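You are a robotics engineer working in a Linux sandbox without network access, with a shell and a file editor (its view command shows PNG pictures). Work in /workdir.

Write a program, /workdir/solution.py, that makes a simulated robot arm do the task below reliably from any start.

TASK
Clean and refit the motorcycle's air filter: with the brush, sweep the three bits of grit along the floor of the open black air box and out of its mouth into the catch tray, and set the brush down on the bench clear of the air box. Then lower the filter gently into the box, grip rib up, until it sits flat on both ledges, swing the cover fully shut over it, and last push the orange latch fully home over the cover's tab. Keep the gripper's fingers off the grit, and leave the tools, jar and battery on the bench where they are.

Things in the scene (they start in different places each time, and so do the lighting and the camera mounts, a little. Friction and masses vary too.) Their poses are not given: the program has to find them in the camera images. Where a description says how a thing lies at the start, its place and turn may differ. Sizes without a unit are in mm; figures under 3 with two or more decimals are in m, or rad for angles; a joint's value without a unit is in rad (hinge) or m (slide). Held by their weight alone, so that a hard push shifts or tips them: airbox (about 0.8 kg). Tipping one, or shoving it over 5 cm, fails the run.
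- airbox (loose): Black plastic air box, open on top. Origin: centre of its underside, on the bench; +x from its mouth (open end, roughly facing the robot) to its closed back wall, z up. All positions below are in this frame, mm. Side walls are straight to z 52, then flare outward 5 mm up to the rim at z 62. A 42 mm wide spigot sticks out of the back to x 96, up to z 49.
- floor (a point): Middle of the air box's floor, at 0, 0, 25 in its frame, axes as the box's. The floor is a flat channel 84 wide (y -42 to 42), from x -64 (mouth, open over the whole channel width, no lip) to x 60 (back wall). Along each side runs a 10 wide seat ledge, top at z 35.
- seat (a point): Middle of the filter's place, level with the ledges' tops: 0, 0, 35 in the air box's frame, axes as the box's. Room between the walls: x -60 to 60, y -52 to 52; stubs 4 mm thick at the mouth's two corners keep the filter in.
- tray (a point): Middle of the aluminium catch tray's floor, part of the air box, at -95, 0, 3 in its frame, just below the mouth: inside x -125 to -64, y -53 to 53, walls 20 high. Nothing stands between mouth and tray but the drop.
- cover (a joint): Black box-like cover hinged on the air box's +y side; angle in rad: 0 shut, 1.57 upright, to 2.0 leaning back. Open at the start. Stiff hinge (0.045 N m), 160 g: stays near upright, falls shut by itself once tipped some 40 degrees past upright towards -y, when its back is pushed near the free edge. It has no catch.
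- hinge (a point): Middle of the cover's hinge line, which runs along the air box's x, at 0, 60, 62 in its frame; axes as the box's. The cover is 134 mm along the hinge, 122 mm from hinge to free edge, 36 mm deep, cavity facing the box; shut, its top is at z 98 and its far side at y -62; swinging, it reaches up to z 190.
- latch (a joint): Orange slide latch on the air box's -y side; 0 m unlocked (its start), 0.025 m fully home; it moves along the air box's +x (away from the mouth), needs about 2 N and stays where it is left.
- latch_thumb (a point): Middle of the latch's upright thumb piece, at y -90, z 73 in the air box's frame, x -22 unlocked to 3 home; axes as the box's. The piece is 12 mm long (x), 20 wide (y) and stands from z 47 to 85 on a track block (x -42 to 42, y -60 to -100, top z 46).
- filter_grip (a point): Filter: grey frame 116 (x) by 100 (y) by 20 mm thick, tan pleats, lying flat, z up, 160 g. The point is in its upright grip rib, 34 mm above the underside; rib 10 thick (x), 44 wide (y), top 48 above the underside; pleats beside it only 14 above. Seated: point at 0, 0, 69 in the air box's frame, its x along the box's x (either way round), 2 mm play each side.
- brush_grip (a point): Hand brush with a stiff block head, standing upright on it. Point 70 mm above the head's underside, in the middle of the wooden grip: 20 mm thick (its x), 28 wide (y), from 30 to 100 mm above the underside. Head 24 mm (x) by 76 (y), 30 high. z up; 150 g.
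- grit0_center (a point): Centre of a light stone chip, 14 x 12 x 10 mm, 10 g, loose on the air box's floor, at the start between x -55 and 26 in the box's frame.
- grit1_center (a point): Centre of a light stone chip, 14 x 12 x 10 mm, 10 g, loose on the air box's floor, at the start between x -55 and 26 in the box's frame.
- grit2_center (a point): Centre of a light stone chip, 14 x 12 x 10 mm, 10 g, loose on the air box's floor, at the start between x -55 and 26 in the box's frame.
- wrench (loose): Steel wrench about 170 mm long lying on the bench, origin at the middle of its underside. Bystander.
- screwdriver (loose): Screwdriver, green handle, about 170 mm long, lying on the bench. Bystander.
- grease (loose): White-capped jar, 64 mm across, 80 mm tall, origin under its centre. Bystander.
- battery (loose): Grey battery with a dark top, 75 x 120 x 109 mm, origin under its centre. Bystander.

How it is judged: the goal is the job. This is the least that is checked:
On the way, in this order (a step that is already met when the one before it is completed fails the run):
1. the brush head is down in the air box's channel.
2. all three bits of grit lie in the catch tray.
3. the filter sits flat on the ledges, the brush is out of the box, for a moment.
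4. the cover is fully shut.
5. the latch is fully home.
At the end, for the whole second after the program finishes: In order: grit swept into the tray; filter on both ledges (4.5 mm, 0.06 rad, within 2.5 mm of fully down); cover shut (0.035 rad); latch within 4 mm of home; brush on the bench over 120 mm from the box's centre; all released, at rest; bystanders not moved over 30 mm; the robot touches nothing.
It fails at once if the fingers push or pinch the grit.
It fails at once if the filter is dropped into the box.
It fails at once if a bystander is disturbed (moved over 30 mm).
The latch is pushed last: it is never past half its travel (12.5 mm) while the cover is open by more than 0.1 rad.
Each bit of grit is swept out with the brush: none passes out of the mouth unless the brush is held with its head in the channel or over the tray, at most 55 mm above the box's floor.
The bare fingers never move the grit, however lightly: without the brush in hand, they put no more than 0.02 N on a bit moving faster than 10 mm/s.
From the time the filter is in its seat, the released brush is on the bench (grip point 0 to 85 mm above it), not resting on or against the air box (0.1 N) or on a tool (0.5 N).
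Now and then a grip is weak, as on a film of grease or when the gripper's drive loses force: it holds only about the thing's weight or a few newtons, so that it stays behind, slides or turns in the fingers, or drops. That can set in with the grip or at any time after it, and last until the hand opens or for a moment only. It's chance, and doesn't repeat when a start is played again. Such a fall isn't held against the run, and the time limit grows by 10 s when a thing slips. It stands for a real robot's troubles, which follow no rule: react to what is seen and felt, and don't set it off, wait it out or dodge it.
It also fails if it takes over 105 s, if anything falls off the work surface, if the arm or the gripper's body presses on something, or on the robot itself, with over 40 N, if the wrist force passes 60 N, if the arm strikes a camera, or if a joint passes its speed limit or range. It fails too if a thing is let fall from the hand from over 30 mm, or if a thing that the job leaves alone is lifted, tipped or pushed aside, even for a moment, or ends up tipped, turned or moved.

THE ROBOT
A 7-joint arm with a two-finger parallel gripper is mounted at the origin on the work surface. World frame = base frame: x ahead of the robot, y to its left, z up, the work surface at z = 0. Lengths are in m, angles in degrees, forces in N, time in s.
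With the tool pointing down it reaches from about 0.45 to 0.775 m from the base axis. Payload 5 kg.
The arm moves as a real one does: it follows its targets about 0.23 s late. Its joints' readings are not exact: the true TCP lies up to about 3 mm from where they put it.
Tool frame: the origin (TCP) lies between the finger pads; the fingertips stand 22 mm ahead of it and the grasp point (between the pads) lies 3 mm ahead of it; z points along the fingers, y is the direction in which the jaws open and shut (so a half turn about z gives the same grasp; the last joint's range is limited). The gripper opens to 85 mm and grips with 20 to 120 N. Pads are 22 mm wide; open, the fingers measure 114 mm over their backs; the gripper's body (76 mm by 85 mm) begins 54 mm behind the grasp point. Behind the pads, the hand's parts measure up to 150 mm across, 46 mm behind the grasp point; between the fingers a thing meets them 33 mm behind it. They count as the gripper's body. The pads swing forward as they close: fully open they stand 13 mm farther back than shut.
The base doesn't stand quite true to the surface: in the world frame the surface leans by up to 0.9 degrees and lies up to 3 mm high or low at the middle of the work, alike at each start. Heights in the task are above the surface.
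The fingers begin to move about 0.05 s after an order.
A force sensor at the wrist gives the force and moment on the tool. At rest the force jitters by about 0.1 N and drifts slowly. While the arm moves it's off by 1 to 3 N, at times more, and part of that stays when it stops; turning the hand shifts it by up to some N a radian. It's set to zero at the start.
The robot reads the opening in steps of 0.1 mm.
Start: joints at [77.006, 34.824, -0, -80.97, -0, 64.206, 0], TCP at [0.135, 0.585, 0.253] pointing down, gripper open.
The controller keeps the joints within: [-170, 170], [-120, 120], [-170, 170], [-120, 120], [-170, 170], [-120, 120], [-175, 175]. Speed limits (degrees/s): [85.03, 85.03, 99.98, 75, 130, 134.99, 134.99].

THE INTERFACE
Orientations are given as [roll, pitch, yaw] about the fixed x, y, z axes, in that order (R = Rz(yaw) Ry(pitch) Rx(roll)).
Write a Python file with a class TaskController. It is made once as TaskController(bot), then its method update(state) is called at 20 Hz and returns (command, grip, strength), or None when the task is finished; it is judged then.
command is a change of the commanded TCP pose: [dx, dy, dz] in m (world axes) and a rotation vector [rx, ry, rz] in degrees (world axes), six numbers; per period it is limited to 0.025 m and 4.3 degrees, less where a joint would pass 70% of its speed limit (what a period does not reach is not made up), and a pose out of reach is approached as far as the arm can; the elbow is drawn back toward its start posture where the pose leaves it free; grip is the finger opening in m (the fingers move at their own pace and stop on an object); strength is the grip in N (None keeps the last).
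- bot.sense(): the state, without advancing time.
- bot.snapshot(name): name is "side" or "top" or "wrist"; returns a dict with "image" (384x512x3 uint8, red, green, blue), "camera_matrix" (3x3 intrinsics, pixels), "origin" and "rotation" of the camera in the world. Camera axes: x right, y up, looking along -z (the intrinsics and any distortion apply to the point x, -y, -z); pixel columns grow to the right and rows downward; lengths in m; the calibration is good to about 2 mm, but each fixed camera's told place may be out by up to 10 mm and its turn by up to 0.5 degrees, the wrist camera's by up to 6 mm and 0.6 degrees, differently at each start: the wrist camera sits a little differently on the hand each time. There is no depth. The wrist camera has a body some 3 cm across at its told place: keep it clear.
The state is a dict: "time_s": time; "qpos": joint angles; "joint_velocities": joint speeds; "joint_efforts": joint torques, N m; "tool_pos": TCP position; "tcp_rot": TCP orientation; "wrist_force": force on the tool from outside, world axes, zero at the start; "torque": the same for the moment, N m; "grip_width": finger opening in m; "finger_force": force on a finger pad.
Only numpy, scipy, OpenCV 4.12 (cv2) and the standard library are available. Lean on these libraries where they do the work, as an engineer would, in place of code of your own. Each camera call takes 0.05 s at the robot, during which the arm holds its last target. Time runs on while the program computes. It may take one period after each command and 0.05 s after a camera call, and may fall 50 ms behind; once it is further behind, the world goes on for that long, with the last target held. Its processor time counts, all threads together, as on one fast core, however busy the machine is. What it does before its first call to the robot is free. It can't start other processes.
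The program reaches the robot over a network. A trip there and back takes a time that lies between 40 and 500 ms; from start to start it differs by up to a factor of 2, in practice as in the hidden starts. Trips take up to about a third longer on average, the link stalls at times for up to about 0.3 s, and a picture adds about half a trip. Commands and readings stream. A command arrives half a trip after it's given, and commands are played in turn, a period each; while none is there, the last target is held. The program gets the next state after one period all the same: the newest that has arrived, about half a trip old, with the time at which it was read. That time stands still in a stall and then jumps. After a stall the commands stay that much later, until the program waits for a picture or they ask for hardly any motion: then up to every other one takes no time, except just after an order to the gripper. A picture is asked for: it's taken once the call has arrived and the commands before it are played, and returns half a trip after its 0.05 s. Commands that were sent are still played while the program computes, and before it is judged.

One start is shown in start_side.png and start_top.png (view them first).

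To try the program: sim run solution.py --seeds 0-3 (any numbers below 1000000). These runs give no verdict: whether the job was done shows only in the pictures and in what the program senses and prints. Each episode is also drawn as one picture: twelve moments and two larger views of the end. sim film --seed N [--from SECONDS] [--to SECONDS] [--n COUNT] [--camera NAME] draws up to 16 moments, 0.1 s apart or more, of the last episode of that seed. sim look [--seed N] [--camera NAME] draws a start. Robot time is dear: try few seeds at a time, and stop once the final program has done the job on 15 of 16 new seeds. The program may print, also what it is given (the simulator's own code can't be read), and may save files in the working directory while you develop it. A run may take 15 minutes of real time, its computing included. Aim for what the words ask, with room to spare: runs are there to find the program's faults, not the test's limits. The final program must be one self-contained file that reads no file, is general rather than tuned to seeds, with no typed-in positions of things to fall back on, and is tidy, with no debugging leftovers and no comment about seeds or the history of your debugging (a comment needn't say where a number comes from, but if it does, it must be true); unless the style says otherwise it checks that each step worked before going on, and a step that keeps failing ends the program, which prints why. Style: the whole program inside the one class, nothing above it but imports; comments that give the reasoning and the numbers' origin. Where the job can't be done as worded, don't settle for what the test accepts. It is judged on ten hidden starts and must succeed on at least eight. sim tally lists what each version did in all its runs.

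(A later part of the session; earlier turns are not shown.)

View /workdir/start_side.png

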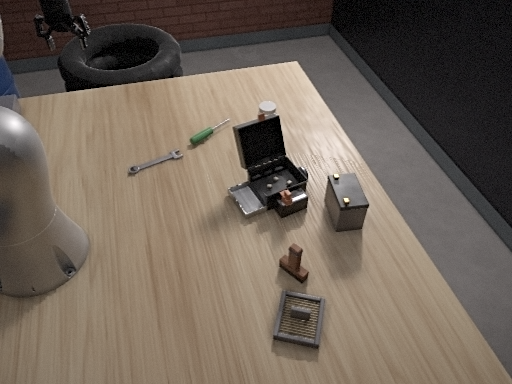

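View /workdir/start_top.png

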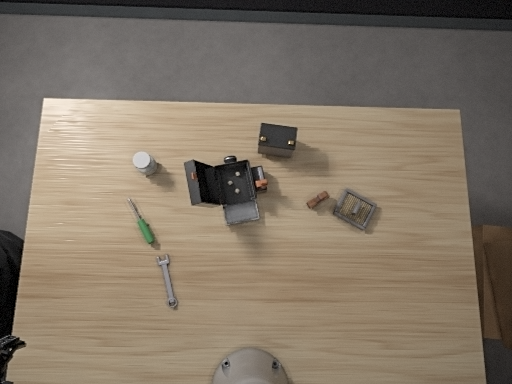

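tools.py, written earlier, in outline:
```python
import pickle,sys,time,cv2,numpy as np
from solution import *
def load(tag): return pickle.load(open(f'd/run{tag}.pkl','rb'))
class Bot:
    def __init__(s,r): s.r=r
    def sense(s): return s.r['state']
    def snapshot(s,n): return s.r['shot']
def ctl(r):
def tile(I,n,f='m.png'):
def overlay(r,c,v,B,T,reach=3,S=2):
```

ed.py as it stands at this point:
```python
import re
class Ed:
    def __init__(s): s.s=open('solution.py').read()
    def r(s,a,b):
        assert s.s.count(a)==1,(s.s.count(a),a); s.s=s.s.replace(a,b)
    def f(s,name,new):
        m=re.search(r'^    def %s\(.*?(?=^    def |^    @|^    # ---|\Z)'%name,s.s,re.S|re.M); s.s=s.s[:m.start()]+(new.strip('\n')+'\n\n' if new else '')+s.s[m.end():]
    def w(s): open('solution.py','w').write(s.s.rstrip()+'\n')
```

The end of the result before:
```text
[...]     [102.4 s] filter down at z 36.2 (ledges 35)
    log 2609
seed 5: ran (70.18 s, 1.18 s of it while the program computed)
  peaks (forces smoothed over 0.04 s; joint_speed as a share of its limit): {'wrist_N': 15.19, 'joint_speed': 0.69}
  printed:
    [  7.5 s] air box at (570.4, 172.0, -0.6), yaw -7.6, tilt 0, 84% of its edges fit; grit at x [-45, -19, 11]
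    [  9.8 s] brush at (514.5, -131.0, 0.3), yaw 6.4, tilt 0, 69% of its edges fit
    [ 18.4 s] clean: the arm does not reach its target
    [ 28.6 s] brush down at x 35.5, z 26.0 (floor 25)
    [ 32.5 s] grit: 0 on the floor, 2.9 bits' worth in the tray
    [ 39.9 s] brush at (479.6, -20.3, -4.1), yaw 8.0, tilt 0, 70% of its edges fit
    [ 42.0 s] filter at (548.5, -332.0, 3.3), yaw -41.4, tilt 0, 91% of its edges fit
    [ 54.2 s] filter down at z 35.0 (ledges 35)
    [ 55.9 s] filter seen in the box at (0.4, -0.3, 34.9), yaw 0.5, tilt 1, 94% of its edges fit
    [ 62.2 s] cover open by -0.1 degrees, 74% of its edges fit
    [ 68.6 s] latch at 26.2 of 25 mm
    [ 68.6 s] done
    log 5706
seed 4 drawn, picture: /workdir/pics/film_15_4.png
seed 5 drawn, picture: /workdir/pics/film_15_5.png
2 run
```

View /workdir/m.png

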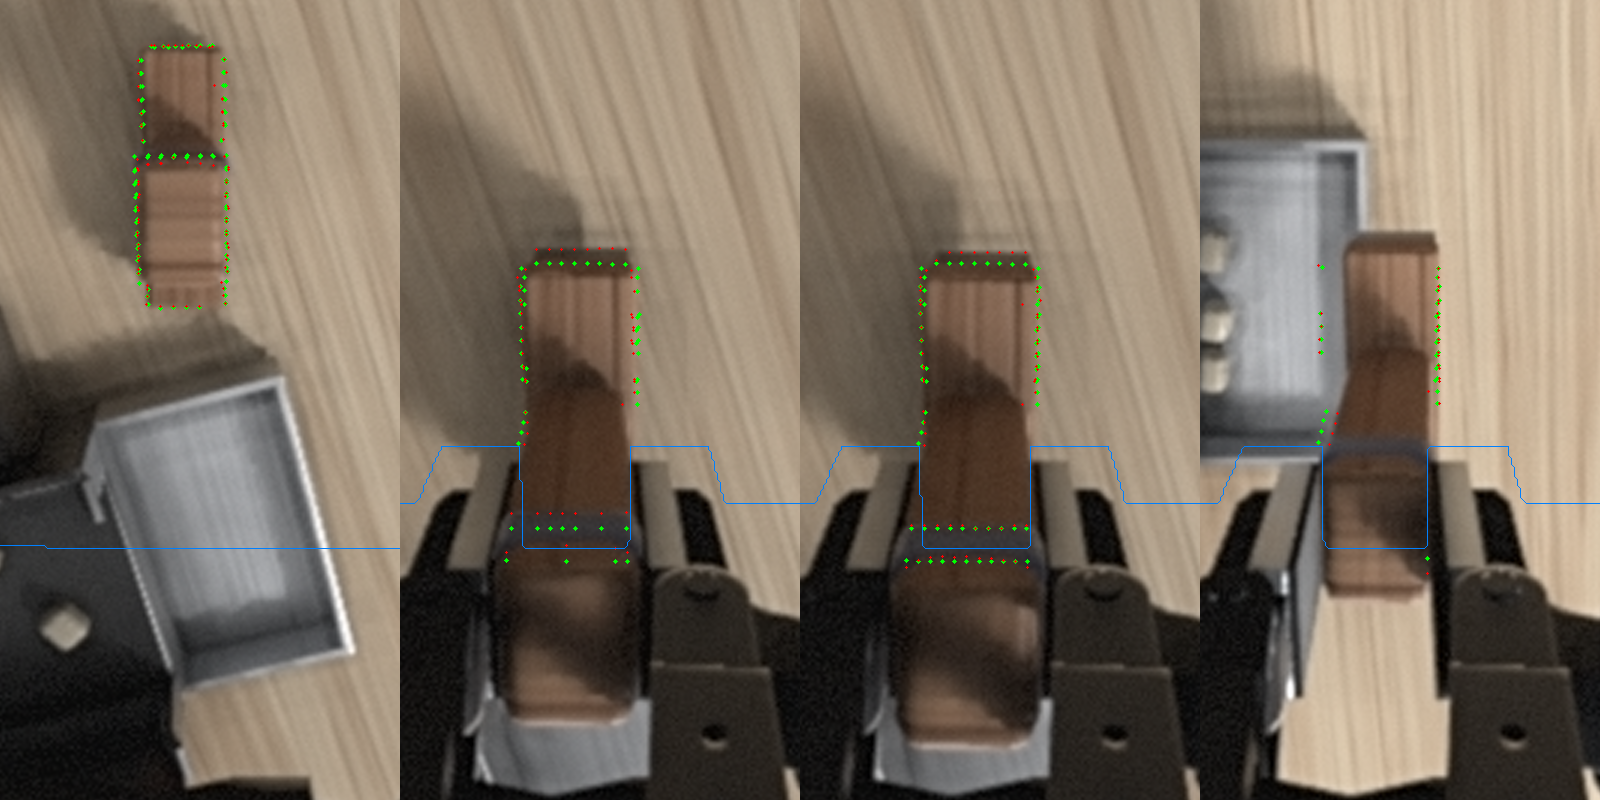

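```bash
cd /workdir; cp d/run2609.pkl d/runC.pkl; python3 -c "
from tools import *
S,log=load('C'); plot(log,14,104); print([(i,round(r['state']['time_s'])) for i,r in enumerate(S)])
for st,T,o in log[::2]:
    if 79.8<st['time_s']<81.5: print(st['time_s'],st['tool_pos'][2]*1000,st['wrist_force'],st['grip_width'],st['finger_force'])
tile([r['shot']['image'][...,::-1] for r in S[7:16]],3)"; sim film --seed 4 --from 24 --to 44 --n 12 --camera side
```

View /workdir/p.png

View /workdir/m.png

```text
[(0, 0), (1, 3), (2, 5), (3, 8), (4, 11), (5, 14), (6, 19), (7, 20), (8, 22), (9, 45), (10, 48), (11, 51), (12, 67), (13, 76), (14, 78), (15, 81), (16, 91), (17, 95), (18, 97)]
79.8583 45.065488660007134 [ 2.22 -0.11  0.12] 0.030029999999999998 0.0
79.9583 44.97822955478468 [ 2.3  -0.22 -0.2 ] 0.022879999999999998 0.0
80.0583 44.99029944343581 [-0.11  1.16  7.99] 0.009619999999999998 24.171186089515686
80.1583 45.0823653945456 [0.48 0.87 5.33] 0.009619999999999998 23.681615889072418
80.25 45.06685938787719 [1.64 0.48 2.28] 0.009619999999999998 23.117908537387848
80.35 44.99508432685593 [ 2.26 -0.15  0.15] 0.01001 5.828264281153679
80.4583 46.288986825708264 [ 2.13 -0.49 -0.75] 0.01001 4.67331737279892
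80.5583 50.523673406341224 [ 1.67  0.48 -0.82] 0.01001 4.244249761104584
80.6583 55.188555386098216 [ 1.99  0.48 -0.19] 0.01001 4.299488514661789
80.7583 57.80169550815505 [ 1.55  0.54 -0.27] 0.00988 4.63100865483284
80.8583 59.002377307998074 [ 1.42  0.42 -0.45] 0.00988 4.94812399148941
80.9583 59.52310997419755 [ 1.73  0.97 -0.37] 0.00988 4.948132485151291
81.325 59.891381951788595 [ 1.8   0.67 -0.76] 0.00988 4.95219424366951
81.4167 59.90137864246061 [ 1.82  0.18 -0.54] 0.00988 4.9561042338609695
picture: /workdir/pics/part_1_4.png
```

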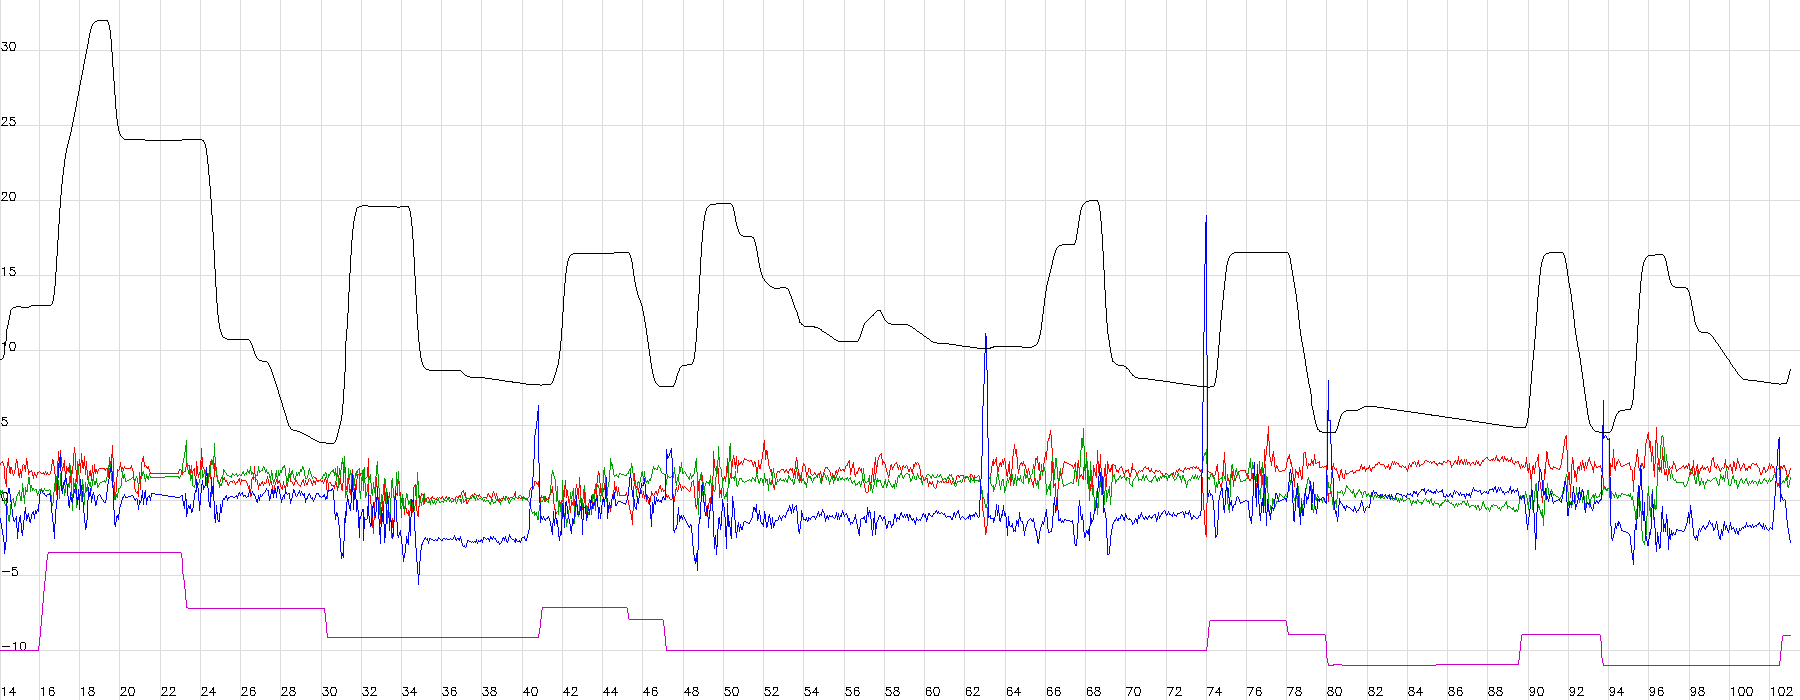

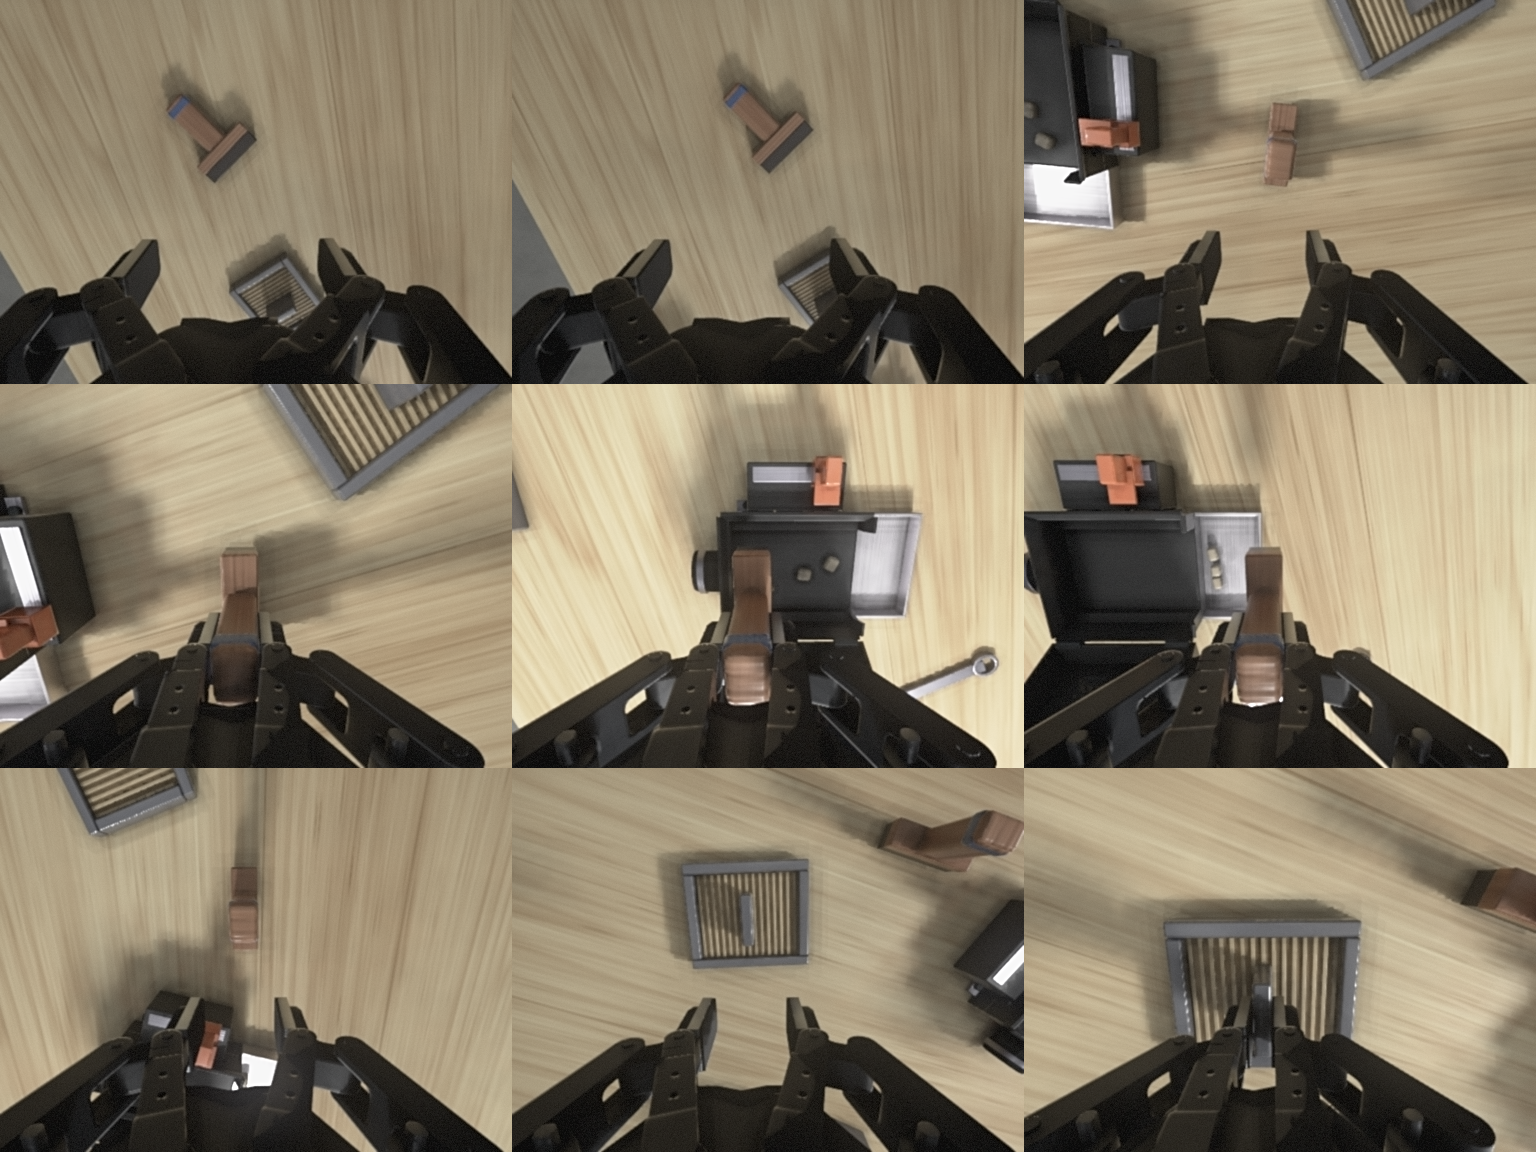

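```bash
cd /workdir; python3 - <<'E'
from ed import *
e=Ed()
e.r('''        elif not self.check_hold((yield from self.look())) and T[2, 2] > 0.99:
            yield from self.lower(T @ np.linalg.inv(self.in_hand))
            yield from self.release()
            raise self.Retry("put it back to take a new grip")
''','''            return
        in_place = self.check_hold((yield from self.look()))
        if not in_place or self.state["finger_force"] < self.STRENGTH / 2:
            # A weak grip cannot feel a landing, so it lets go 3 mm above where the thing lay.
            above = (self.target @ self.in_hand)[2, 3] - T[2, 3]
            yield from self.move(self.pose((0, 0, min(3 - above, 0))) @ self.target, speed=20)
            yield from self.settle()
            yield from self.release()
            self.lost = was_lost
            raise self.Retry(f"weak grip: put the {thing.name} back to take a new one")
''')
e.r('''        if self.lost:    # among''','''        was_lost = self.lost
        if was_lost:    # among''')
e.r("last > 25:","last > 26:")
e.r('''            over = (*spot[:2] + side * self.box[:2, 0], self.OVER_COVER_Z)
''','''            over = self.apply(self.pose(rpy=(0, 0, swing)), (*spot[:2], self.OVER_COVER_Z))
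''')
e.r("for side in (-45, 45):","for swing in (3, -7):    # about the base: some 100 mm apart, away from the cover")
e.r("20), 1.1, 20)","20), 1.15, 20)"); e.r("0.1), 1.1, 30)","0.1), 1.15, 30)")
e.r('''            spot = self.unproject(view, cv2.minMaxLoc(stripes)[3], 40)
''','''            _, most, _, pixel = cv2.minMaxLoc(stripes)
            spot = self.unproject(view, pixel, 40) if most > 0.25 else T[:3, 3]
''')
e.w()
E
rm -f pics/look_*; for s in $(seq 20 43); do sim look --seed $s --camera top >/dev/null; done
cat > t7.py <<'E'
from tools import *
import glob
S,log=load('5706'); I=[]
for f in sorted(glob.glob('pics/look_*')):
    im=cv2.imread(f); r=dict(S[0]); r['shot']=dict(r['shot'],image=im[...,::-1].copy()); c,v=ctl(r)
    R=[(c.search_box(v),c.BODY),(c.search(v,c.BRUSH),c.BRUSH.blocks),(c.search(v,c.FILTER),c.FILTER.blocks)]
    c.box=R[0][0][1]; c.top_view=v; sp=c.free_spot()
    print([round(s,2) for (s,T),B in R],[round(np.hypot(*T[:2,3])) for (s,T),B in R],round(c.yaw(c.box)))
    im=cv2.resize(im,None,fx=1.4,fy=1.4)
    for (s,T),B in R:
        for q in (c.project(v,c.apply(T,c.corners(B)))+.5)*1.4: cv2.polylines(im,[cv2.convexHull(q.astype(np.int32))],True,(0,255,0))
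    cv2.circle(im,tuple((c.project(v,np.array([*sp,0.]))*1.4).astype(int)),5,(0,0,255),-1)
    I.append(im[110:430,130:630])
tile(I,4)
I=[]
for tag,i in (('C',6),('C',8),('9967',6),('9489',13),('2576',2),('3415',2)):
    S,_=load(tag); c,v=ctl(S[i]); st=c.stripes(v); im=S[i]['shot']['image'][...,::-1].copy(); im[st>0,1]=255; I.append(im); print(cv2.minMaxLoc(cv2.GaussianBlur(st,(0,0),15)))
tile(I,3,'p.png')
E
python3 t7.py
```

View /workdir/m.png

View /workdir/p.png

```text
[0.91, 0.87, 0.82] [583, 620, 702] 4
[0.9, 0.79, 0.84] [534, 672, 478] -16
[0.89, 0.82, 0.77] [506, 520, 548] 0
[0.83, 0.73, 0.71] [621, 502, 559] -4
[0.89, 0.64, 0.76] [574, 696, 577] 8
[0.89, 0.84, 0.82] [582, 641, 481] -8
[0.89, 0.78, 0.81] [565, 432, 677] -16
[0.87, 0.8, 0.81] [644, 563, 680] -8
[0.85, 0.83, 0.73] [552, 471, 706] 4
[0.9, 0.7, 0.72] [600, 568, 461] -8
[0.86, 0.77, 0.73] [649, 641, 510] -8
[0.9, 0.8, 0.83] [535, 694, 714] -10
[0.84, 0.79, 0.78] [620, 521, 512] 8
[0.86, 0.73, 0.68] [623, 591, 696] 18
[0.88, 0.7, 0.73] [527, 489, 617] -4
[0.89, 0.68, 0.77] [638, 528, 727] 8
[0.86, 0.78, 0.84] [584, 618, 515] 6
[0.88, 0.76, 0.82] [617, 465, 675] -8
[0.9, 0.87, 0.79] [511, 675, 585] -16
[0.88, 0.85, 0.84] [508, 454, 615] 14
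[0.86, 0.76, 0.76] [611, 469, 628] 8
[0.89, 0.81, 0.82] [604, 648, 506] 12
[0.9, 0.83, 0.75] [515, 683, 606] 2
[0.87, 0.82, 0.77] [625, 643, 633] -16
(0.0, 0.0, (0, 0), (0, 0))
(0.0, 0.0, (0, 0), (0, 0))
(0.0, 0.23754115402698517, (0, 0), (0, 137))
(0.0, 0.7725908756256104, (0, 0), (279, 36))
(0.0, 0.7917380332946777, (0, 0), (447, 64))
(0.0, 0.36143240332603455, (0, 0), (372, 242))
```

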